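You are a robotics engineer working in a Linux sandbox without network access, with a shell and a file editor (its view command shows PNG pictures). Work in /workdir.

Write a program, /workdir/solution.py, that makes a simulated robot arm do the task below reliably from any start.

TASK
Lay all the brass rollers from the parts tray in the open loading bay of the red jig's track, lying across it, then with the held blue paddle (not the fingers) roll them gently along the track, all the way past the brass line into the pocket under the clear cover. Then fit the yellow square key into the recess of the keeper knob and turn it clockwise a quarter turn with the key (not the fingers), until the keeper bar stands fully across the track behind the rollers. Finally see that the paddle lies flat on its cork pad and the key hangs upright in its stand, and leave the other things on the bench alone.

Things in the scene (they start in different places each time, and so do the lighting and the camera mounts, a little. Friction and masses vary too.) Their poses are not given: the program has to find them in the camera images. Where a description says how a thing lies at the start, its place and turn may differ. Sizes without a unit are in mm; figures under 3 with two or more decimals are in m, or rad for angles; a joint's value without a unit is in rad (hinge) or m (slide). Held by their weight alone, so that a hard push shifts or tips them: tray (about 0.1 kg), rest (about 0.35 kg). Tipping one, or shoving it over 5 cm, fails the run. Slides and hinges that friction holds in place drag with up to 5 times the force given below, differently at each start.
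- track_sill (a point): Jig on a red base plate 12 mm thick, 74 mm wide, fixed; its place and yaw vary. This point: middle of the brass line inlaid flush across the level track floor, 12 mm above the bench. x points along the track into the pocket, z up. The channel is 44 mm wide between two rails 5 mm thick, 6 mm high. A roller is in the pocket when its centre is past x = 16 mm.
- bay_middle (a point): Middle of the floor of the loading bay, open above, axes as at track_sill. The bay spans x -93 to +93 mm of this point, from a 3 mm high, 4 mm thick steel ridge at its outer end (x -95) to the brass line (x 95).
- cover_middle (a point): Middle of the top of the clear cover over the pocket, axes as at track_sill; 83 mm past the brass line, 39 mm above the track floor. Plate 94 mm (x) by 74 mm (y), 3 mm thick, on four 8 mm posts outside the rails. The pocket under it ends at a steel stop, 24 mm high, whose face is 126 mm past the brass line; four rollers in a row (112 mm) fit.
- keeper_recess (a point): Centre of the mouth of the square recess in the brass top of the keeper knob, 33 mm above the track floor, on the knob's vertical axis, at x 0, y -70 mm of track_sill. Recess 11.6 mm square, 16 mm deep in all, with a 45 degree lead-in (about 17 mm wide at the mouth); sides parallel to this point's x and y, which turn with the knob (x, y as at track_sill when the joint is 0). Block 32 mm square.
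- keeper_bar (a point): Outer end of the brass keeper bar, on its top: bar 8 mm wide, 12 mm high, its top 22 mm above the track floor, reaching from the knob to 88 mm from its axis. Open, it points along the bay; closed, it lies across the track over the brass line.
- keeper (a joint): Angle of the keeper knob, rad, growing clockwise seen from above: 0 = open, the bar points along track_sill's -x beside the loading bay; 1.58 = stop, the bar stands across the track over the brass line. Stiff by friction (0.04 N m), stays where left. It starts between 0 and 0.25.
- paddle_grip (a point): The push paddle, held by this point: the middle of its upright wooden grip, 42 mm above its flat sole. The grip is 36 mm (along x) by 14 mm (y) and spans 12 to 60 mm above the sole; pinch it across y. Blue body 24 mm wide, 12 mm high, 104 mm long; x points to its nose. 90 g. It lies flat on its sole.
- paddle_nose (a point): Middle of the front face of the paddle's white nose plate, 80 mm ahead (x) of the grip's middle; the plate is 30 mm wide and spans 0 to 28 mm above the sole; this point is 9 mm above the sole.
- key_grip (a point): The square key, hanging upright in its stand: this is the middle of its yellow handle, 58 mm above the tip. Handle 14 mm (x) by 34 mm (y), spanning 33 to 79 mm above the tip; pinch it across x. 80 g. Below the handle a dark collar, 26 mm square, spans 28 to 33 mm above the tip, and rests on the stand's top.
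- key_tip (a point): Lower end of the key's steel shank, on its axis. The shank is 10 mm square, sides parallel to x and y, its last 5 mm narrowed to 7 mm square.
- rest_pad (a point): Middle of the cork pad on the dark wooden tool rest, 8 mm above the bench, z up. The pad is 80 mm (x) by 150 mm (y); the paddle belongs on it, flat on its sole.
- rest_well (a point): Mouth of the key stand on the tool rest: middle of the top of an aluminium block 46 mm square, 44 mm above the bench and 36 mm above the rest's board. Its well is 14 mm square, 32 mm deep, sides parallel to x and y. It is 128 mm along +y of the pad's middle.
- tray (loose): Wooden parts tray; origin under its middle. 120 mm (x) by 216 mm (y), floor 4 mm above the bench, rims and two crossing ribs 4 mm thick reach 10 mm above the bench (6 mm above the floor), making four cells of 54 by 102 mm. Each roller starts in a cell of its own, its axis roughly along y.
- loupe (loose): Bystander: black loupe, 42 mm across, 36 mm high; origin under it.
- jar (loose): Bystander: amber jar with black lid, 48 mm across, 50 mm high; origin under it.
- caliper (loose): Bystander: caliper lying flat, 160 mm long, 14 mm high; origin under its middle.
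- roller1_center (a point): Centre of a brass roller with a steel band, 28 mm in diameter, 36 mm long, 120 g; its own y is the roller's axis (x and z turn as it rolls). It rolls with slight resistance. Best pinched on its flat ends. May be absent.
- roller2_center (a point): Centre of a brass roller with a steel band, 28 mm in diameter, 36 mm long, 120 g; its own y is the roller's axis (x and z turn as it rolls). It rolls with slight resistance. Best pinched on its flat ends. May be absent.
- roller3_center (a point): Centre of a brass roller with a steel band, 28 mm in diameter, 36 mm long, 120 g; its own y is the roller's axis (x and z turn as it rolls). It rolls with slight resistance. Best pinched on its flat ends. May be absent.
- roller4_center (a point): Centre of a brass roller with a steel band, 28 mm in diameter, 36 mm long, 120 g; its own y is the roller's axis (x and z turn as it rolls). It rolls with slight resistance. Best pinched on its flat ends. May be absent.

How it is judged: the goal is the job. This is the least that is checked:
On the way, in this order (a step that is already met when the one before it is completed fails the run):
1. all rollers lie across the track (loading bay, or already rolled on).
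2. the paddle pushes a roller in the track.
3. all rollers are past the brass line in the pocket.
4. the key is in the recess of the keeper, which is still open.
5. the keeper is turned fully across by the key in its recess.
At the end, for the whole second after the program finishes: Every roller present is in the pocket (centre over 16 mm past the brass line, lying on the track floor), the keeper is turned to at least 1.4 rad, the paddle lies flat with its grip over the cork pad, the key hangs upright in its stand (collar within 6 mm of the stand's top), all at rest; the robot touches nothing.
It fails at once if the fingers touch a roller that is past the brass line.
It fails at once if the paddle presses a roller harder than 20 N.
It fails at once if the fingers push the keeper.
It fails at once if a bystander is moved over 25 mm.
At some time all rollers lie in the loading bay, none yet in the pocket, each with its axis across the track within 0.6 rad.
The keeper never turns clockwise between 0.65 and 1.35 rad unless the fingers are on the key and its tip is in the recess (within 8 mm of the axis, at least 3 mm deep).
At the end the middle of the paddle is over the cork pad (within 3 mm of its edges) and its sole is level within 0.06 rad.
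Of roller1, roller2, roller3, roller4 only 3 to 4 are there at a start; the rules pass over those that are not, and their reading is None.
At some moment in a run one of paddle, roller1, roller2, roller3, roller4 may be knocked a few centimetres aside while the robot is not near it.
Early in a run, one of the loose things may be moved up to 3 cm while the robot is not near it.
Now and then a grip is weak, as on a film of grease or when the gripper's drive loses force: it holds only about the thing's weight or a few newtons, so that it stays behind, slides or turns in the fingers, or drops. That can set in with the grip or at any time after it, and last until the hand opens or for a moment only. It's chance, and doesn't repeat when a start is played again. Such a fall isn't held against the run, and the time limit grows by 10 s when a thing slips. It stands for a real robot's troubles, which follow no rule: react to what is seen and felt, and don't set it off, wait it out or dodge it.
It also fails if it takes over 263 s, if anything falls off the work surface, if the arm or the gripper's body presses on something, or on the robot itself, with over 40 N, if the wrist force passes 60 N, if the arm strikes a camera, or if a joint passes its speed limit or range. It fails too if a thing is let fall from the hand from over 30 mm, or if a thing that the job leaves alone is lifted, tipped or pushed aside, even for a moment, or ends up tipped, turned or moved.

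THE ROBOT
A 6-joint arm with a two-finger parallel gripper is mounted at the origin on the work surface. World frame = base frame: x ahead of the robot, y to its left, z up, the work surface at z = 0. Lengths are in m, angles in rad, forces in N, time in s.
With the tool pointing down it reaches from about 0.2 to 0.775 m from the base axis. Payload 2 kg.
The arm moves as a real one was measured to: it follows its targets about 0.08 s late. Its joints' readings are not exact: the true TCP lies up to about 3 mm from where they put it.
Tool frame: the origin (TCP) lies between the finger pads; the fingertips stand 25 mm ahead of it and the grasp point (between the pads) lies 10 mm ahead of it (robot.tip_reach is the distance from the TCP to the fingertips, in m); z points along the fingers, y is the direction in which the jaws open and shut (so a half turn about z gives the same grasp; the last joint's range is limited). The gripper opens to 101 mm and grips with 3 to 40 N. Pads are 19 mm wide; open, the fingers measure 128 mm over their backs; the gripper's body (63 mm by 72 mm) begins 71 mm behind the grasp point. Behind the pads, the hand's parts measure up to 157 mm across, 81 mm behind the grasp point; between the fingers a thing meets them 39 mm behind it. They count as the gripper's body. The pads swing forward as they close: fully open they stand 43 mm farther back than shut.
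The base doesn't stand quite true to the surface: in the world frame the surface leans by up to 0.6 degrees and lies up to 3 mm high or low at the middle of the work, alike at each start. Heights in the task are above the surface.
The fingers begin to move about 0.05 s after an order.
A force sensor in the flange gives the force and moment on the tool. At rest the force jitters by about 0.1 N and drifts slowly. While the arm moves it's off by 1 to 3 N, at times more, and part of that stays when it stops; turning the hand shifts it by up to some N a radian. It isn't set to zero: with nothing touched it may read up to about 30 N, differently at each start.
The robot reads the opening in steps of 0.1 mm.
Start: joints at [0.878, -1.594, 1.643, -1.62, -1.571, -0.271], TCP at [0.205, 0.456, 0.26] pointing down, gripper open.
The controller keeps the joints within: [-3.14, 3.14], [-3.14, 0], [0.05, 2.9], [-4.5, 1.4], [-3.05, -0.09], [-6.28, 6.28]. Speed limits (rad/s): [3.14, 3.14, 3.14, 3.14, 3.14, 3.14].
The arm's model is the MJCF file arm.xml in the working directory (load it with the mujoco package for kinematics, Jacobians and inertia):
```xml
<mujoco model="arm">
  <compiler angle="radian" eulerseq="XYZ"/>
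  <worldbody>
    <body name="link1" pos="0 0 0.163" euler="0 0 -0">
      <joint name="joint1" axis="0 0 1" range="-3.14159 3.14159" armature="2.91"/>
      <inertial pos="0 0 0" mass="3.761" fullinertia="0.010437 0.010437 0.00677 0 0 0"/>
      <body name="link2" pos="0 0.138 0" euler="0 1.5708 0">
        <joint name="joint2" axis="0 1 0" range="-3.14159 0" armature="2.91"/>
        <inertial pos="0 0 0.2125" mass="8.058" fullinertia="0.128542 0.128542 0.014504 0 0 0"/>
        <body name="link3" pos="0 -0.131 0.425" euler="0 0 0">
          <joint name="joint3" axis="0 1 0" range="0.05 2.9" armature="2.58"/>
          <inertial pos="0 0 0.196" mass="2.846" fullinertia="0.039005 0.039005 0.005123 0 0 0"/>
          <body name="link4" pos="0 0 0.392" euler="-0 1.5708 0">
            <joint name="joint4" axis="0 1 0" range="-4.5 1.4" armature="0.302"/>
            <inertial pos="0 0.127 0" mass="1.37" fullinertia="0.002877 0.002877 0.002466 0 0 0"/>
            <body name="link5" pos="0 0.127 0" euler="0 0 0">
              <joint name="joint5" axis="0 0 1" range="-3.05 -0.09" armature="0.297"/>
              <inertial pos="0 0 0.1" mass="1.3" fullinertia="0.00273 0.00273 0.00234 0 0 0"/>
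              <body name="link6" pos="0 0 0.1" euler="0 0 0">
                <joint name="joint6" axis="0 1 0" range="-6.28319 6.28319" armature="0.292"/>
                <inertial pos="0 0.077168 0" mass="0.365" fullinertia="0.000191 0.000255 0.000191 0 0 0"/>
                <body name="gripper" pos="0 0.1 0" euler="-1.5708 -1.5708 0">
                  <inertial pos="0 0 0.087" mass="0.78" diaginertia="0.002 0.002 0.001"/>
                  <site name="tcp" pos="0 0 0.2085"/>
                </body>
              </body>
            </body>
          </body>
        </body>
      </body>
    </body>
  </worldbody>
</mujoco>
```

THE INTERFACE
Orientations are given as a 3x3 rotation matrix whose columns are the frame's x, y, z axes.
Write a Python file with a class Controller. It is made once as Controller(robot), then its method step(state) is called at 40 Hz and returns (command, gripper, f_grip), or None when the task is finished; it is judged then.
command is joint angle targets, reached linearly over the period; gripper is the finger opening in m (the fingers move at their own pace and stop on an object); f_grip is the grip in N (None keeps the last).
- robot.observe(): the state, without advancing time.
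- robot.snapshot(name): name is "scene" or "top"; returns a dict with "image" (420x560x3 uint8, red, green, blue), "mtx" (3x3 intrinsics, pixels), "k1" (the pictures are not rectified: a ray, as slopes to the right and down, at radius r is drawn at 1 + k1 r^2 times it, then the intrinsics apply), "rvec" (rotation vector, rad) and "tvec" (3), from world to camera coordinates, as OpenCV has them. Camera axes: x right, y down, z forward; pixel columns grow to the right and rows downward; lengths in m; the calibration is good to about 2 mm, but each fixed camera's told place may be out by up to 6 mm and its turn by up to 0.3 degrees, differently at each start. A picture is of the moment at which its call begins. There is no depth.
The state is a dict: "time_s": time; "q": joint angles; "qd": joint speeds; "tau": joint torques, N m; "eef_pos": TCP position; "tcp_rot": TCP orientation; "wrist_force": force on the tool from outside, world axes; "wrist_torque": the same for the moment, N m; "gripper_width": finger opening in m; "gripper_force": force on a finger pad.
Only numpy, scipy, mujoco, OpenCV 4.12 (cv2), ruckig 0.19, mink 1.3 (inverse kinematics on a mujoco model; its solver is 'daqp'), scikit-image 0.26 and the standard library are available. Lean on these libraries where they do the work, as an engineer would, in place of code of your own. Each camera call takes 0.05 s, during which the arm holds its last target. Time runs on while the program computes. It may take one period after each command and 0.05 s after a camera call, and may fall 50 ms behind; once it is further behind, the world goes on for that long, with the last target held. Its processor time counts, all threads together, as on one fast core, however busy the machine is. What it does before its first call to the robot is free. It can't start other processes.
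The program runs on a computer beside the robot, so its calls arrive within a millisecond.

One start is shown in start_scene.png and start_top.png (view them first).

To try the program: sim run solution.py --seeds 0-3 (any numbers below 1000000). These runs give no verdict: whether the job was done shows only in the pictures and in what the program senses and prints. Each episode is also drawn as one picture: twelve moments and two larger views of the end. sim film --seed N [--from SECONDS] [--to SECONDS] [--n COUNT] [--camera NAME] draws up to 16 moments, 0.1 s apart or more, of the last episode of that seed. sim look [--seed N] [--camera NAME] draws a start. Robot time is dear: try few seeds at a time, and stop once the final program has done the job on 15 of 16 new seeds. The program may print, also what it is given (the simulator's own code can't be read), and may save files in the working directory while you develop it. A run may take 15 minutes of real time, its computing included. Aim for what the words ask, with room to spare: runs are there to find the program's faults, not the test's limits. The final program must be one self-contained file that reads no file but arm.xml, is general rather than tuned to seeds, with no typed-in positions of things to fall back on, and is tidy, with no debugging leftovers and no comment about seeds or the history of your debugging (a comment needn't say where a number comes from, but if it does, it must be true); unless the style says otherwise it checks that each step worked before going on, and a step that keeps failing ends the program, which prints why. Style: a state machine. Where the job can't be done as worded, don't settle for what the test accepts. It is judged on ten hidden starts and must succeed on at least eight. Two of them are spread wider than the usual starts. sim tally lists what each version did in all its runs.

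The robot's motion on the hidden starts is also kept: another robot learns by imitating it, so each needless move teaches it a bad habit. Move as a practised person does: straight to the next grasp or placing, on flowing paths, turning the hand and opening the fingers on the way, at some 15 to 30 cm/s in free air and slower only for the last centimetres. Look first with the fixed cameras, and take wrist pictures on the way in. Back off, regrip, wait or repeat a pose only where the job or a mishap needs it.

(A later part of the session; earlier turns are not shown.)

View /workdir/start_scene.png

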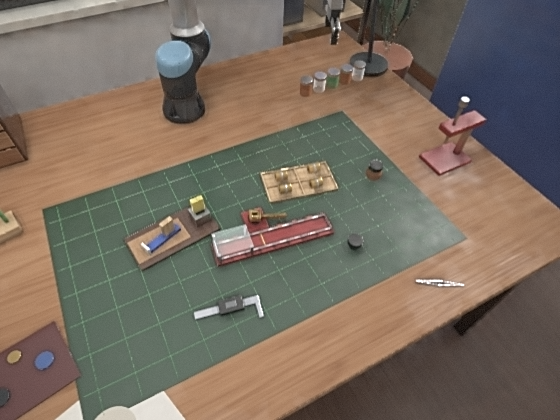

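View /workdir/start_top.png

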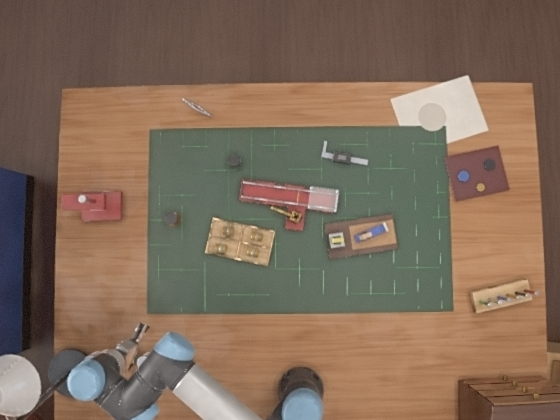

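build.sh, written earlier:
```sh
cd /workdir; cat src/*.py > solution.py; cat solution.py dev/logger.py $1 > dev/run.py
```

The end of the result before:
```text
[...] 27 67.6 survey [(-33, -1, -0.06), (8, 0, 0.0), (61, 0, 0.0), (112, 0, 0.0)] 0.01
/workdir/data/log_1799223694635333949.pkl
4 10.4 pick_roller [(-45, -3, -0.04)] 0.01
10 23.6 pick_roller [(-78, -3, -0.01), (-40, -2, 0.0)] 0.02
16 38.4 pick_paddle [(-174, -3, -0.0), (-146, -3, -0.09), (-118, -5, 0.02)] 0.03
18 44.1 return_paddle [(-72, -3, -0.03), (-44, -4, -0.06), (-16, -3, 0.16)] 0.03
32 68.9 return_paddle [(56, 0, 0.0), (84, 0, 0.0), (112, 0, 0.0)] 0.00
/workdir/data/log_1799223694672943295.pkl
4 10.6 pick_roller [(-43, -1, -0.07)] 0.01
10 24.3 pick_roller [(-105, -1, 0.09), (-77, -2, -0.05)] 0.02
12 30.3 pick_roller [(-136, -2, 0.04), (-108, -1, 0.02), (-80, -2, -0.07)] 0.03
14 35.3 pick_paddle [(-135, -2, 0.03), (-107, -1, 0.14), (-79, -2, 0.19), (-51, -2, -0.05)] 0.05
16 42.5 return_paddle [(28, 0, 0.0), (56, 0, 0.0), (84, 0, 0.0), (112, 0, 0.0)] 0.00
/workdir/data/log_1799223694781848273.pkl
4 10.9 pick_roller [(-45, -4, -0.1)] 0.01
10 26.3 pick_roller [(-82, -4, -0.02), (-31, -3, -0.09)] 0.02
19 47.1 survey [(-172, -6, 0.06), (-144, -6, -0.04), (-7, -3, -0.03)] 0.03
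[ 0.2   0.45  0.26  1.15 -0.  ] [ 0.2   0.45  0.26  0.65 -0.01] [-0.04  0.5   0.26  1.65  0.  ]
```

```bash
cd /workdir && cat > dev/sub.py <<'E'
def sub(f,*pairs):
    s=open(f).read()
    for a,b in zip(pairs[::2],pairs[1::2]):
        assert s.count(a)==1,(s.count(a),a)
        s=s.replace(a,b)
    open(f,'w').write(s)
def between(f,a,b,new):
    s=open(f).read();assert s.count(a)==1,a
    i=s.index(a);j=s.index(b,i) if b else len(s)
    open(f,'w').write(s[:i]+new+s[j:])
B,S,C='src/1_base.py','src/2_scene.py','src/3_ctrl.py'
E
dev/py - <<'E'
from sub import *
sub(B,"def fit_flat(views, shape, T, blurs, context=(), channels=(LUMA, CHROMA)):","def fit_flat(views, shape, T, blurs, context=()):",
"steps, blurs, channels=channels)","steps, blurs)")
sub(S,"""            others = [(PLAIN_ROLLER, self.jig @ T) for T in self.track if 0 < abs(T[0, 3] - x) < 0.045]
""","""            others = [self.jig @ T for T in self.track if 0 < abs(T[0, 3] - x) < 0.045]
""",
"[(PLAIN_ROLLER, T), *others], (CHROMA,)))","[(PLAIN_ROLLER, U) for U in (T, *others)], (CHROMA,)))",
"fit_flat(views, PLAIN_ROLLER, T, FROM_CLOSE[:2], others, (CHROMA,))[0]","fit_flat(views[:1], ROLLER, T, FROM_CLOSE[:2], [(ROLLER, U) for U in others])[0]",
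"""        self.keeper = 0.0
""","""        self.keeper = 0.0
        self.lifted = None  # the kind of thing that has been taken from where it was last seen
""",
"""    # -- calibration
""",'''    def tools(self):
        """The paddle and the key as (shape, pose), unless lifted."""
        return [(kind.shape, getattr(self, kind.name)) for kind in (THE_PADDLE, THE_KEY) if kind is not self.lifted]

    def put(self, kind, T):
        setattr(self, kind.name, T)
        self.lifted = None if self.lifted is kind else self.lifted

    # -- calibration
''',
"""                self.key = T @ inverse(self.rest) @ self.key
""","""                self.key, self.paddle = (T @ inverse(self.rest) @ U for U in (self.key, self.paddle))
""",
"""        views = self.showing(self.rest @ WELL, [(0, 0, -0.02)], 0.03)
        if views:""","""        views = self.showing(self.rest @ WELL, [(0, 0, -0.02)], 0.03)
        if views and self.key_home():""",
"""        return self.TRACK[row_of_rollers(np.clip((self.track_hue(view) - floor) / 0.55, 0, 1), self.count)]
""","""        filled = np.clip((self.track_hue(view) - floor) / 0.55, 0, 1)
        tools = view.sample(outline(view.camera, self.tools()), apply(self.jig, grid(self.TRACK, (0.0,), 0.02)))[0]
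        return self.TRACK[row_of_rollers(filled * (1 - tools), self.count)]
""",
"""        view = self.views[name]
        if not view.sample(view.free, apply(self.jig, grid(self.TRACK[::5], (-0.012, 0.012), 0.02))).all():
            return None
""","""        view = self.views[name]
        if not self.track_shown(view):
            return None
""",
"""    def track_places(self, name):""","""    def track_shown(self, sight):
        return sight.sample(sight.free, apply(self.jig, grid(self.TRACK[::5], (-0.012, 0.012), 0.02))).all()

    def track_places(self, name):""",
'''        """A place along the bay for one more roller."""
        slots = np.r_[-45:-171:-1, -44:-21] * MM
        room = np.min([np.abs(slots - T[0, 3]) for T in self.track] + [np.full_like(slots, 0.0335)], axis=0)
        return slots[room.argmax()]
''','''        """A place along the bay for one more roller. The bay is filled from its outer end, so that no roller waits
        near the line."""
        slots, pitch = np.arange(-170, -24) * MM, 0.033
        usual = -0.05 - pitch * max(self.count - len(self.track) - 1, 0)
        room = np.min([np.abs(slots - T[0, 3]) for T in self.track] + [np.full_like(slots, pitch)], axis=0)
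        return slots[(room - 0.01 * np.abs(slots - usual)).argmax()]
''',
"""        known = [(KEEPER, self.knob()), (TRAY, self.tray), (KEY, self.key), (PADDLE, self.paddle)]
        known += [(ROLLER, T) for T in self.roller_poses()]
""","""        known = [(KEEPER, self.knob()), (TRAY, self.tray), *self.tools(), *((ROLLER, T) for T in self.roller_poses())]
""",
"""            setattr(self, kind.name, T)
        return T is not None""","""            self.put(kind, T)
        return T is not None""",
"""    def height_near(self, points, held):""","""    def height_near(self, points):""",
"""        for kind in (THE_KEY, THE_PADDLE):
            corners = apply(getattr(self, kind.name), kind.shape.corners)
            corners = corners[corners[:, 2] > height]
            if kind is not held and len(corners):
                if np.linalg.norm(points[:, None, :2] - corners[:, :2], axis=-1).min() < 0.035:
                    height = corners[:, 2].max()
""","""        for shape, T in self.tools():
            corners = apply(T, shape.corners)
            corners = corners[corners[:, 2] > height]
            if len(corners) and np.linalg.norm(points[:, None, :2] - corners[:, :2], axis=-1).min() < 0.035:
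                height = corners[:, 2].max()
""",
"""        items = [(JIG, self.jig), (KEEPER, self.knob()), (REST, self.rest), (TRAY, self.tray), (KEY, self.key),
                 (PADDLE, self.paddle)] + [(ROLLER, T) for T in self.roller_poses()]
""","""        items = [(JIG, self.jig), (KEEPER, self.knob()), (REST, self.rest), (TRAY, self.tray), *self.tools(),
                 *((ROLLER, T) for T in self.roller_poses())]
""")
sub(B,'''
    def sample(self, layer, points):
        """A layer of this picture, read at a grid of points."""
        return cv2.remap(layer, self.camera.project(points).astype(np.float32), None, cv2.INTER_LINEAR)
''',"",
"""        return bool(square.size and square.all())
""",'''        return bool(square.size and square.all())

    def sample(self, layer, points):
        """A layer of this camera's picture, read at a grid of points."""
        return cv2.remap(layer, self.camera.project(points).astype(np.float32), None, cv2.INTER_LINEAR)
''')
sub(C,"""    def wait(self, seconds):""",'''    def joints_for(self, h):
        """The joint angles at which a move to these hand values would end, or None if they are out of reach."""
        swing = np.arctan2(h[1], h[0]) - np.arctan2(self.target[1], self.target[0])
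        return self.arm.solve(self.q + (swing, 0, 0, 0, 0, swing - h[3] + self.target[3]), hand_pose(h))

    def wait(self, seconds):''',
"if self.arm.solve(self.q, hand_pose(goal)) is None:","if self.joints_for(goal) is None:",
"if self.arm.solve(self.q, hand_pose(h)) is None:","if self.joints_for(h) is None:",
"if self.arm.solve(self.q, hand_pose(h)) is not None)","if self.joints_for(h) is not None)",
"height_near(swept, self.held and self.held.kind)","height_near(swept)",
"""        straight = self.rise_over(grasp)
        slow, speed = (min(straight, 0.018), 0.05) if grasp.roomy else (straight + 0.02, 0.03)
        if not (yield from self.travel(grasp.hand, max(straight, slow), slow, speed, grasp.opening)):
""","""        straight, offset = self.rise_over(grasp), np.abs(grasp.hand - self.target)
        slow, speed = (min(straight, 0.018), 0.05) if grasp.roomy else (straight + 0.02, 0.03)
        if offset[:3].max() < 0.008 and offset[3:].max() < 0.2:
            path = self.move([grasp.hand], [CAREFUL], grasp.opening)
        elif offset[:2].max() < 0.015 and offset[3:].max() < 0.3 and grasp.roomy and not self.lift_off:
            path = self.move([raised(grasp.hand, straight + 0.005), raised(grasp.hand, slow), grasp.hand],
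                             [BRISK, BRISK, speed], grasp.opening)
        else:
            path = self.travel(grasp.hand, max(straight, slow), slow, speed, grasp.opening)
        if not (yield from path):
""",
"""        if np.abs((grasp.hand - self.target)[:2]).max() < 0.012 and grasp.roomy and not self.lift_off:
            if not (yield from self.move([raised(grasp.hand, 0.025), raised(grasp.hand, 0.018), grasp.hand],
                                         [BRISK, BRISK, 0.05], grasp.opening)):
                raise Mishap("the fingers met something beside the roller")
        else:
            yield from self.reach_for(grasp)
        scene.loose = [roller for roller in scene.loose if roller.T is not T]
        scene.track = [U for U in scene.track if apart(scene.jig @ U, T) > 0.01]
        yield from self.close_on(grasp)
""","""        yield from self.reach_for(grasp)
        scene.loose = [roller for roller in scene.loose if roller.T is not T]
        yield from self.close_on(grasp)
        scene.track = [U for U in scene.track if apart(scene.jig @ U, T) > 0.01]
""",
"""            self.opening, self.wanted = grasp.opening, (grasp.T[:3, 3], grasp.kind)
""","""            self.opening = grasp.opening
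""",
"""        self.held, self.firm = grasp, (self.width, self.state["gripper_force"])
""","""        self.held, self.firm = grasp, (self.width, self.state["gripper_force"])
        self.scene.lifted = grasp.kind
""",
"            setattr(self.scene, kind.name, T)\n","            self.scene.put(kind, T)\n",
'''        """Looks at the held tool and takes note of how it sits. Returns how far it has swung."""
        self.look()
        seen = self.scene.in_hand(self.held.kind, self.in_hand)
        change = seen @ inverse(self.in_hand)
        if seen is not self.in_hand:
            self.say(f"the {self.held.kind.name} has moved in the fingers")
        self.in_hand = seen
        return abs(np.arctan2(change[0, 2], change[2, 2]))
''','''        """Looks at the held tool and takes note if it has slid or swung."""
        self.look()
        seen = self.scene.in_hand(self.held.kind, self.in_hand)
        if seen is not self.in_hand:
            self.say(f"the {self.held.kind.name} has moved in the fingers")
            self.in_hand, self.held.proper = seen, False
''',
"""        scene = self.scene
        if not scene.locate(THE_PADDLE):""","""        scene = self.scene
        scene.follow_rest()
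        if not scene.locate(THE_PADDLE):""",
"""        swing = self.check_grip()
        places = scene.track_places("scene")
        if swing > 0.2 or self.in_hand[2, 3] < self.held_height() - 0.012:
            return self.return_paddle
""","""        self.check_grip()
        if not self.held.proper:
            return self.return_paddle
        places = scene.track_places("scene")
""",
"""        self.lift_off = 0.025
        return self.return_paddle

    def held_height(self):
        return self.held.kind.depth - tip_reach(self.held.width)
""","""        self.lift_off = 0.025
        short = np.linalg.norm(self.target[:3] - route[-1][:3])
        if short > 0.012:
            raise Mishap(f"the paddle was stopped {short / MM:.0f} mm short")
        return self.return_paddle
""",
"""        self.check_grip()
        goal = on_pad()
""","""        self.check_grip()
        if scene.read_track() and self.held.proper and not self.unloaded() and not scene.pocketed():
            self.say("a roller is not in the pocket")
            return self.push
        goal = on_pad()
""",
"""        if scene.missing() > 0 or scene.crooked():
            yield from self.let_go(0.02)
            return self.choose()
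        if not grasp.proper or scene.pocketed():
            return self.return_paddle
        self.tail_up = scene.blocked_behind_bay(self.push_start() - 0.11)
        return self.push
""","""        if self.unloaded() and scene.paddle_home():
            yield from self.let_go(0.02)
            return self.choose()
        return self.push if grasp.proper and not self.unloaded() and not scene.pocketed() else self.return_paddle

    def unloaded(self):
        \"\"\"Whether a roller has yet to be laid properly.\"\"\"
        return len(self.scene.track) < self.scene.count or bool(self.scene.crooked())
""",
"        tilt = 0.4 * self.tail_up\n","        tilt = 0.4 * scene.blocked_behind_bay(self.push_start() - 0.11)\n",
"nose_at(max(start, -0.07))] * self.tail_up","nose_at(max(start, -0.07))] if tilt else []",
"        self.tail_up = False    # whether the paddle must come in over something behind the bay\n","",
"""        if scene.key_home():
            scene.follow_rest()
        if not scene.locate(THE_KEY):
""","""        scene.follow_rest()
        between_fingers = self.lift_off and apart(hand_pose(self.target), scene.key) < 0.005
        if not between_fingers and not scene.locate(THE_KEY):
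""",
"""        mouth = self.carrying(scene.rest @ WELL @ pose(z=WELL_DEPTH), np.pi / 2)
""","""        mouth = self.carrying(scene.rest @ WELL @ pose(z=WELL_DEPTH), np.pi / 2, self.held.hand[3])
""",
"""            return self.return_paddle if self.interrupted == self.push else self.interrupted
""","""            if self.interrupted == self.push:
                grasp.proper = False
                return self.return_paddle
            return self.interrupted
""")
between(C,"    def vantage(self",None,'''    def vantage(self, point):
        """The nearest place for the hand from which it hides neither the track nor anything around the point."""
        scene = self.scene
        places = [np.r_[x, y, 0.15, self.target[3], 0]
                  for x in np.arange(0.28, 0.7, 0.08) for y in np.arange(-0.4, 0.41, 0.08)]
        for h in sorted(places, key=lambda h: np.linalg.norm((h - self.target)[:2])):
            q = self.joints_for(h)
            if q is not None:
                top = Sight(scene.cameras["top"], self.arm, q, 0.05)
                if scene.track_shown(top) and top.shows(point, 0.06):
                    if Sight(scene.cameras["scene"], self.arm, q, 0.05).shows(point, 0.06):
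                        return h
        return self.aside(np.sign(self.target[1]))

    def aside(self, side):
        return np.r_[0.25, 0.33 * side, 0.2, self.target[3], 0]

    def survey(self):
        """Steps aside, no further than needed, to find what is wanted."""
        scene, (point, kind) = self.scene, self.wanted
        side = np.sign(self.target[1])
        for attempt, place in enumerate((self.vantage(point), self.aside(side), self.aside(-side))):
            yield from self.travel(place, opening=0.05)
            self.look()
            found = kind is A_ROLLER or scene.locate(kind)
            if kind is A_ROLLER and attempt:
                scene.locate(THE_PADDLE)
            scene.read_keeper()
            if scene.read_track():
                scene.read_loose(everywhere=True)
                if found and scene.missing() <= 0 and all(roller.sure for roller in scene.loose[:1]):
                    return self.choose()
        raise Failure(f"the {A_ROLLER.name if found else kind.name} is nowhere to be seen")
''')
E
sh dev/build.sh; sim run dev/run.py --seeds 0-3
```

```text
seed 0: ran (53.78 s, 1.76 s of it while the program computed)
  peaks (forces smoothed over 0.04 s; joint_speed as a share of its limit): {'wrist_N': 5.01, 'joint_speed': 0.6}
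  printed:
    id 1799224143654664852
    [  28.0 s] push: the grip on the paddle gave way
    [  39.9 s] insert_key: the grip on the key gave way
       press_in short 0.0 shift [-0.55 -0.12] 0.9 s
       turned, keeper 1.58 shift [0.87 0.36]
       press_in short 0.0 shift [0. 0.] 1.5 s
    [  52.3 s] done: 4 rollers are in the pocket, the keeper is closed and the tools are back
    first_look@0 first_approach@1 pickR@4 layR@6 pickR@8 layR@11 pickR@14 layR@17 pickR@20 layR@23 pick_paddle@25 push@28 regrip@28 push@29 return_paddle@35 pick_key@38 insert_key@40 regrip@40 insert_key@41 turn_key@45 return_key@48 final_check@52 end@52
       end: keeper 1.58 track [28, 56, 84, 112] paddle [-1.33 26.81 42.  ]
seed 1: ran (84.73 s, 1.75 s of it while the program computed)
  peaks (forces smoothed over 0.04 s; joint_speed as a share of its limit): {'wrist_N': 18.77, 'joint_speed': 0.58}
  printed:
    id 1799224143658254405
    [   8.1 s] the roller touched down 5 mm early
       press_in short 0.0 shift [-1.22 -0.91] 1.4 s
       turned, keeper 1.58 shift [1.23 1.33]
       press_in short 0.0 shift [0. 0.] 1.6 s
       press_in short 0.0 shift [ 2.62 -0.38] 1.4 s
       turned, keeper 0.00 shift [-0.23  1.35]
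       press_in short 0.0 shift [0. 0.] 1.5 s
    [  59.2 s] the paddle has moved in the fingers
       press_in short 0.0 shift [-1.56 -1.  ] 1.4 s
       turned, keeper 1.58 shift [1.28 1.53]
       press_in short 0.0 shift [0. 0.] 1.5 s
    [  83.3 s] done: 3 rollers are in the pocket, the keeper is closed and the tools are back
    first_look@0 first_approach@1 pickR@4 layR@6 pickR@8 layR@11 pickR@14 layR@17 pick_paddle@20 push@23 return_paddle@28 pick_key@31 insert_key@33 turn_key@37 return_key@40 pick_key@44 insert_key@45 turn_key@49 return_key@52 pick_paddle@56 push@58 return_paddle@59 pick_paddle@62 push@63 return_paddle@66 pick_key@69 insert_key@71 turn_key@75 return_key@78 final_check@82 end@83
       end: keeper 1.58 track [56, 84, 112] paddle [-3.23 24.63 42.  ]
seed 2: ran (51.28 s, 1.65 s of it while the program computed)
  peaks (forces smoothed over 0.04 s; joint_speed as a share of its limit): {'wrist_N': 8.07, 'joint_speed': 0.59}
  printed:
    id 1799224143733456268
       press_in short 0.0 shift [-0.39 -0.66] 1.0 s
       turned, keeper 1.58 shift [ 0.28 -0.66]
       press_in short 0.0 shift [0. 0.] 1.5 s
    [  49.8 s] done: 4 rollers are in the pocket, the keeper is closed and the tools are back
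    first_look@0 first_approach@1 pickR@4 layR@6 pickR@8 layR@11 pickR@14 layR@16 pickR@19 layR@22 pick_paddle@25 push@27 return_paddle@33 pick_key@36 insert_key@38 turn_key@42 return_key@45 final_check@49 end@50
       end: keeper 1.58 track [28, 56, 84, 112] paddle [-1.08 24.93 42.  ]
seed 3: ran (58.06 s, 1.66 s of it while the program computed)
  peaks (forces smoothed over 0.04 s; joint_speed as a share of its limit): {'wrist_N': 17.87, 'joint_speed': 0.61}
  printed:
    id 1799224143524368499
    [  13.2 s] the roller touched down 3 mm early
    [  22.7 s] the paddle has moved in the fingers
    [  34.0 s] a roller is not in the pocket
       press_in short 0.0 shift [0.25 0.  ] 0.9 s
       turned, keeper 1.58 shift [-0.07 -0.55]
       press_in short 0.0 shift [0. 0.] 1.6 s
    [  56.6 s] done: 3 rollers are in the pocket, the keeper is closed and the tools are back
    first_look@0 first_approach@1 pickR@4 layR@6 pickR@8 layR@11 pickR@13 layR@16 pick_paddle@19 push@21 return_paddle@23 pick_paddle@25 push@27 return_paddle@32 push@34 return_paddle@40 pick_key@43 insert_key@45 turn_key@49 return_key@52 final_check@56 end@57
       end: keeper 1.58 track [56, 84, 112] paddle [-1.26 25.26 42.  ]
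seed 0 drawn, picture: /workdir/pics/film_40_0.png
seed 1 drawn, picture: /workdir/pics/film_40_1.png
seed 2 drawn, picture: /workdir/pics/film_40_2.png
seed 3 drawn, picture: /workdir/pics/film_40_3.png
4 run
```

```bash
cd /workdir && dev/py - <<'E'
from util2 import *
R=read(1799224143658254405);trace(R,5.3,8.5,3)
R=read(1799224143524368499);print();trace(R,10.5,13.5,3)
E
dev/py dev/looks.py 1799224143658254405 29 60
```

View /tmp/a.png

```text
5.33 pick_roller [ 453.08 -132.78   33.81] [-0.14  0.  ] [-0.05  0.03  1.01] [0. 0. 0. 0. 0. 0.] 54.0 0.0
5.41 pick_roller [ 453.08 -132.78   33.81] [-0.14  0.  ] [-0.1   0.05  0.05] [ 0.27 -0.61  0.52 -0.01 -0.   -0.01] 54.0 0.0
5.48 pick_roller [ 453.08 -132.78   33.81] [-0.14  0.  ] [-0.03  0.02 -0.02] [ 0.32 -0.32  0.48 -0.01 -0.01 -0.01] 52.0 0.0
5.66 pick_roller [ 453.08 -132.78   33.81] [-0.14  0.  ] [ 0.16 -0.1   0.2 ] [-0.17 -0.43  3.    0.01  0.02 -0.01] 35.5 18.0
5.73 lay_roller [ 453.08 -132.78   34.62] [-0.14  0.  ] [ 0.14 -0.09 -0.61] [ 0.29 -0.61  2.7  -0.05 -0.08 -0.01] 35.5 18.0
5.81 lay_roller [ 453.08 -132.78   38.87] [-0.14  0.  ] [-0.11  0.06 -4.43] [-0.15 -0.88 -1.74 -0.    0.01 -0.02] 35.5 18.7
5.88 lay_roller [ 453.09 -132.76   47.59] [-0.14  0.  ] [-0.32  0.19 -9.93] [-0.1   0.04 -2.66  0.    0.02 -0.  ] 35.5 18.7
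5.96 lay_roller [ 454.48 -131.2    62.12] [-0.15  0.  ] [ -1.76  -1.27 -16.81] [-0.93 -0.73 -3.81 -0.03  0.08 -0.01] 35.5 18.7
6.03 lay_roller [ 459.11 -125.98   76.42] [-0.18  0.  ] [ -5.18  -5.37 -18.18] [-0.31 -2.   -0.48 -0.13  0.13 -0.01] 35.5 18.7
6.11 lay_roller [ 467.48 -116.56   87.91] [-0.22  0.  ] [ -9.43 -10.65 -15.29] [-1.06 -0.09 -1.17 -0.15  0.17 -0.01] 35.5 14.0
6.18 lay_roller [ 479.12 -103.46   95.6 ] [-0.29  0.  ] [-13.46 -15.54 -10.63] [-0.98 -1.12 -2.57 -0.18  0.19 -0.  ] 35.1 24.3
6.26 lay_roller [491.94 -89.03  99.43] [-0.36  0.  ] [-15.45 -17.92  -5.75] [-0.47  0.48  0.47 -0.07  0.08 -0.01] 35.1 24.9
6.33 lay_roller [507.21 -71.84 100.66] [-0.45  0.  ] [-18.23 -21.02  -2.09] [-1.3  -0.53 -1.84 -0.05  0.08 -0.01] 35.1 24.9
6.41 lay_roller [518.11 -59.57 100.66] [-0.51  0.  ] [-15.17 -17.49  -0.2 ] [ 1.29  2.54  0.05  0.24 -0.18  0.  ] 35.1 24.9
6.48 lay_roller [531.1  -44.95 100.66] [-0.58  0.  ] [-15.85 -17.98   0.01] [-0.87 -0.17 -2.22 -0.01  0.04 -0.01] 35.1 24.9
6.56 lay_roller [544.08 -30.33 100.66] [-0.66  0.  ] [-16.21 -18.3   -0.04] [-1.21  1.94 -1.14  0.03  0.01  0.02] 35.1 24.9
6.63 lay_roller [557.07 -15.71 100.66] [-0.73  0.  ] [-16.25 -18.35  -0.06] [-0.48  0.9  -1.22  0.03 -0.    0.02] 35.1 24.9
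6.71 lay_roller [570.06  -1.08 100.66] [-0.8  0. ] [-16.25 -18.34  -0.07] [-2.98 -0.59  0.41  0.03 -0.    0.01] 35.1 24.9
6.78 lay_roller [583.05  13.54 100.66] [-0.88  0.  ] [-16.25 -18.34  -0.08] [-2.57  2.53 -2.03  0.04 -0.01  0.01] 35.1 24.9
6.86 lay_roller [596.04  28.16 100.66] [-0.95  0.  ] [-16.25 -18.34  -0.08] [-0.57  3.18 -1.52  0.04 -0.02  0.03] 35.1 24.9
6.93 lay_roller [609.02  42.78 100.66] [-1.02  0.  ] [-16.25 -18.34  -0.09] [-3.09  2.61 -1.14  0.04 -0.02  0.02] 35.1 25.0
7.01 lay_roller [621.73  57.08 100.66] [-1.09  0.  ] [-15.96 -18.02  -0.09] [-2.7   2.36 -1.82  0.05 -0.02  0.02] 35.1 25.0
7.08 lay_roller [634.39  71.33 100.57] [-1.17  0.  ] [-15.95 -17.99   0.  ] [-0.91  4.02 -0.74  0.19 -0.16  0.02] 35.1 25.0
7.16 lay_roller [648.23  86.92  99.39] [-1.24  0.  ] [-17.4  -19.67   1.08] [-3.    4.88 -1.46 -0.04  0.03  0.03] 35.1 25.0
7.23 lay_roller [661.09 101.39  96.43] [-1.32  0.  ] [-16.18 -18.41   3.23] [-1.25  3.13 -2.13  0.09 -0.08  0.04] 35.1 25.0
7.31 lay_roller [672.13 113.82  90.9 ] [-1.38  0.  ] [-14.18 -16.16   6.27] [-2.05  3.37 -0.06  0.11 -0.1   0.04] 35.1 25.0
7.38 lay_roller [679.27 121.86  82.86] [-1.42  0.  ] [ -9.84 -11.22   9.42] [-1.59  4.46 -0.65  0.21 -0.2   0.05] 35.1 25.0
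7.46 lay_roller [682.17 125.12  72.83] [-1.43  0.  ] [-4.71 -5.24 11.93] [ 0.23  5.17  0.37  0.25 -0.23  0.04] 35.1 25.0
7.53 lay_roller [682.28 125.25  62.22] [-1.44  0.  ] [-0.92 -0.84 12.92] [-0.48  5.26 -1.37  0.22 -0.2   0.05] 35.1 25.0
7.61 lay_roller [682.28 125.25  55.17] [-1.44  0.  ] [-0.22  0.1   9.41] [-1.18  4.98 -2.56  0.08 -0.09  0.06] 35.1 25.0
7.68 lay_roller [682.28 125.25  51.47] [-1.44  0.  ] [-0.35  0.08  5.04] [-0.89  3.67 -1.46  0.04 -0.05  0.06] 35.1 25.0
7.76 lay_roller [682.28 125.25  48.47] [-1.44  0.  ] [-0.31  0.04  3.48] [-0.63  3.88 -0.16  0.04 -0.05  0.06] 35.1 25.0
7.83 lay_roller [682.28 125.25  45.47] [-1.44  0.  ] [-0.16 -0.    3.46] [-1.59  4.93 -0.67  0.05 -0.05  0.06] 35.1 25.0
7.91 lay_roller [682.2  125.24  46.92] [-1.44  0.  ] [ 0.    0.   -0.85] [-8.52  4.61 26.8   0.07  2.68  0.05] 35.1 27.5
7.98 lay_roller [682.2  125.24  46.92] [-1.44  0.  ] [ 0.34 -0.01 -0.39] [-0.91  4.01 -0.51  0.03 -0.01  0.07] 35.1 24.2
8.06 lay_roller [682.2  125.24  46.92] [-1.44  0.  ] [-0.04  0.   -0.12] [-1.03  4.64 -0.58  0.05 -0.05  0.06] 35.1 24.2
8.13 lay_roller [682.2  125.24  46.92] [-1.44  0.  ] [-0.07 -0.   -0.12] [-0.75  4.57  0.59  0.05 -0.05  0.07] 37.2 0.0
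8.31 pick_roller [682.2  125.24  47.  ] [-1.44  0.  ] [-0.01 -0.   -0.07] [-0.72  4.66  0.8   0.05 -0.06  0.07] 45.5 0.0
8.38 pick_roller [682.2  125.24  48.63] [-1.44  0.  ] [-0.04  0.01 -1.63] [-0.76  4.65  0.66  0.04 -0.05  0.06] 45.5 0.0
8.46 pick_roller [682.2  125.24  54.52] [-1.44  0.  ] [-0.14  0.   -6.34] [-1.07  4.71 -0.5   0.05 -0.06  0.06] 45.5 0.0

10.50 pick_roller [ 433.02 -110.59   33.81] [0.01 0.  ] [-0.04  0.02  1.19] [0. 0. 0. 0. 0. 0.] 54.0 0.0
10.57 pick_roller [ 433.02 -110.59   33.81] [0.01 0.  ] [-0.1   0.05  0.08] [ 0.55  0.42 -0.84 -0.    0.    0.01] 54.0 0.0
10.65 pick_roller [ 433.02 -110.59   33.81] [0.01 0.  ] [-0.03  0.01 -0.03] [ 0.57  0.32 -1.09 -0.01 -0.01  0.  ] 52.0 0.0
10.82 pick_roller [ 433.02 -110.59   33.81] [0.01 0.  ] [ 0.14 -0.07  0.14] [0.58 0.26 1.36 0.03 0.03 0.  ] 35.5 18.0
10.90 lay_roller [ 433.02 -110.59   34.62] [0.01 0.  ] [ 0.13 -0.06 -0.66] [ 0.98 -0.06  0.51 -0.02 -0.1   0.01] 35.5 18.1
10.97 lay_roller [ 433.02 -110.59   38.87] [0.01 0.  ] [-0.12  0.07 -4.45] [ 0.97  0.23 -2.89  0.01  0.    0.01] 35.4 18.7
11.05 lay_roller [ 433.04 -110.57   47.59] [0.01 0.  ] [-0.33  0.18 -9.91] [ 0.32  0.06 -2.84 -0.01  0.01 -0.  ] 35.4 18.7
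11.12 lay_roller [ 434.59 -109.42   62.12] [0. 0.] [ -1.91  -0.87 -16.78] [ 0.69  0.75 -4.73 -0.03  0.07  0.  ] 35.4 18.7
11.20 lay_roller [ 439.75 -105.58   76.42] [-0.03  0.  ] [ -5.74  -3.9  -18.15] [ 0.44  0.36 -2.63 -0.1   0.14  0.  ] 35.4 18.7
11.28 lay_roller [449.08 -98.65  87.91] [-0.09  0.  ] [-10.49  -7.83 -15.27] [-0.34 -0.37 -2.73 -0.13  0.17  0.  ] 35.4 18.7
11.35 lay_roller [462.04 -89.02  95.6 ] [-0.17  0.  ] [-15.03 -11.45 -10.68] [-0.79 -0.31 -1.29 -0.12  0.17  0.01] 35.4 18.7
11.43 lay_roller [476.32 -78.4   99.43] [-0.27  0.  ] [-17.23 -13.24  -5.69] [ 0.42 -0.6  -1.53 -0.06  0.08  0.01] 35.4 18.7
11.50 lay_roller [493.35 -65.74 100.66] [-0.38  0.  ] [-20.35 -15.53  -2.04] [-0.1  -0.72 -1.41 -0.06  0.08  0.02] 35.4 18.7
11.57 lay_roller [505.49 -56.72 100.66] [-0.45  0.  ] [-16.94 -12.93  -0.14] [ 0.97  1.02 -0.85  0.13 -0.2  -0.  ] 35.4 18.7
11.65 lay_roller [519.96 -45.96 100.66] [-0.55  0.  ] [-17.69 -13.26   0.03] [ 1.16 -1.67 -2.68 -0.03  0.05  0.02] 35.4 18.7
11.72 lay_roller [534.43 -35.2  100.66] [-0.64  0.  ] [-18.07 -13.48  -0.02] [ 0.22  0.01 -2.46 -0.03  0.02  0.01] 35.4 18.7
11.80 lay_roller [548.9  -24.44 100.66] [-0.73  0.  ] [-18.12 -13.51  -0.04] [-0.87 -0.21 -3.13 -0.02  0.01  0.02] 35.4 18.7
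11.88 lay_roller [563.37 -13.68 100.66] [-0.83  0.  ] [-18.12 -13.51  -0.05] [ 0.74 -0.54 -2.09 -0.03  0.01  0.01] 35.4 18.7
11.95 lay_roller [577.85  -2.92 100.66] [-0.92  0.  ] [-18.11 -13.51  -0.05] [ 1.26  0.18 -2.8  -0.02  0.01  0.02] 35.4 18.7
12.03 lay_roller [592.32   7.83 100.66] [-1.02  0.  ] [-18.11 -13.51  -0.06] [ 0.3  -1.61 -2.76 -0.03  0.01  0.02] 35.4 18.7
12.10 lay_roller [606.56  18.42 100.66] [-1.11  0.  ] [-17.87 -13.34  -0.06] [-0.77 -1.32 -1.39 -0.02  0.02  0.03] 35.4 18.7
12.18 lay_roller [620.34  28.66 100.59] [-1.2  0. ] [-17.47 -13.05   0.02] [ 0.61 -1.03 -2.26  0.02 -0.16  0.03] 35.1 25.0
12.25 lay_roller [636.01  40.31  99.47] [-1.3  0. ] [-19.4  -14.47   1.02] [-1.5  -1.25 -0.02 -0.11  0.11  0.03] 35.1 25.7
12.32 lay_roller [650.36  50.98  96.61] [-1.39  0.  ] [-18.08 -13.61   3.15] [ 0.18 -0.59 -0.82 -0.   -0.02  0.03] 35.1 25.7
12.40 lay_roller [662.8   60.23  91.19] [-1.47  0.  ] [-15.97 -12.02   6.14] [-0.34 -0.56 -0.64  0.01 -0.04  0.03] 35.1 25.7
12.47 lay_roller [670.97  66.3   83.25] [-1.52  0.  ] [-11.21  -8.46   9.31] [-0.83 -1.08 -1.43  0.08 -0.14  0.02] 35.1 25.7
12.55 lay_roller [674.39  68.85  73.3 ] [-1.55  0.  ] [-5.48 -4.06 11.84] [-0.05 -0.33 -1.19  0.11 -0.17  0.03] 35.1 25.7
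12.62 lay_roller [674.57  68.98  62.63] [-1.55  0.  ] [-1.09 -0.71 12.98] [-0.08 -0.9  -1.61  0.1  -0.14  0.02] 35.1 25.7
12.70 lay_roller [674.57  68.98  55.39] [-1.55  0.  ] [-0.2   0.07  9.65] [-0.79 -0.01 -2.69 -0.01 -0.01  0.03] 35.1 25.7
12.78 lay_roller [674.57  68.98  51.6 ] [-1.55  0.  ] [-0.31  0.08  5.23] [-0.89 -0.59 -2.58 -0.03  0.03  0.03] 35.1 25.7
12.85 lay_roller [674.57  68.98  48.6 ] [-1.55  0.  ] [-0.3   0.04  3.53] [-0.91 -0.82 -2.51 -0.02  0.02  0.03] 35.1 25.7
12.93 lay_roller [674.57  68.98  45.6 ] [-1.55  0.  ] [-0.14  0.02  3.49] [-0.33 -0.89 -2.75 -0.02  0.02  0.03] 35.1 25.7
13.00 lay_roller [674.57  68.98  43.05] [-1.55  0.  ] [-0.11  0.    3.12] [-1.03 -0.66 -2.25 -0.02  0.02  0.03] 35.1 25.7
13.07 lay_roller [674.73  68.93  45.3 ] [-1.55 -0.  ] [ 0.39 -0.02 -0.52] [-4.79 -0.75 21.68  0.07  1.52  0.03] 35.1 27.1
13.15 lay_roller [674.73  68.93  45.3 ] [-1.55 -0.  ] [ 0.18 -0.    0.01] [-0.89 -0.83 -2.05 -0.02  0.05  0.03] 35.1 24.6
13.22 lay_roller [674.73  68.93  45.3 ] [-1.55 -0.  ] [-0.02  0.   -0.02] [-0.86 -0.7  -1.44 -0.02 -0.01  0.03] 35.1 24.6
13.30 lay_roller [674.73  68.93  45.3 ] [-1.55 -0.  ] [-0.02 -0.01 -0.02] [-1.01 -0.74 -0.65 -0.02  0.03  0.02] 40.2 0.0
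13.47 pick_roller [674.73  68.93  45.6 ] [-1.55 -0.  ] [-0.01  0.   -0.3 ] [-1.11 -0.83 -1.01 -0.02  0.03  0.03] 45.5 0.0
10 29.6 return_paddle keeper 0.02 [(56, 0, 0.0), (84, 0, 0.0), (112, 0, 0.0)] []
11 30.6 return_paddle keeper 0.02 [(56, 0, 0.0), (84, 0, 0.0), (112, 0, 0.0)] []
12 32.5 pick_key keeper 0.02 [(56, 0, 0.0), (84, 0, 0.0), (112, 0, 0.0)] []
13 34.9 insert_key keeper 0.02 [(56, 0, 0.0), (84, 0, 0.0), (112, 0, 0.0)] []
14 39.9 turn_key keeper 1.58 [(56, 0, 0.0), (84, 0, 0.0), (112, 0, 0.0)] []
15 44.0 return_key keeper 1.58 [(15, 0, 0.0), (43, 0, 0.0), (112, 0, 0.0)] []
16 44.4 pick_key keeper 1.58 [(15, 0, 0.0), (43, 0, 0.0), (112, 0, 0.0)] []
17 46.7 insert_key keeper 1.58 [(15, 0, 0.0), (43, 0, 0.0), (112, 0, 0.0)] []
18 51.6 turn_key keeper 0.00 [(15, 0, 0.0), (43, 0, 0.0), (112, 0, 0.0)] []
19 55.7 return_key keeper 0.00 [(19, 0, 0.0), (47, 0, 0.0), (112, 0, 0.0)] []
20 57.6 pick_paddle keeper 0.00 [(19, 0, 0.0), (47, 0, 0.0), (112, 0, 0.0)] []
21 59.2 push keeper 0.00 [(19, 0, 0.0), (47, 0, 0.0), (112, 0, 0.0)] []
```

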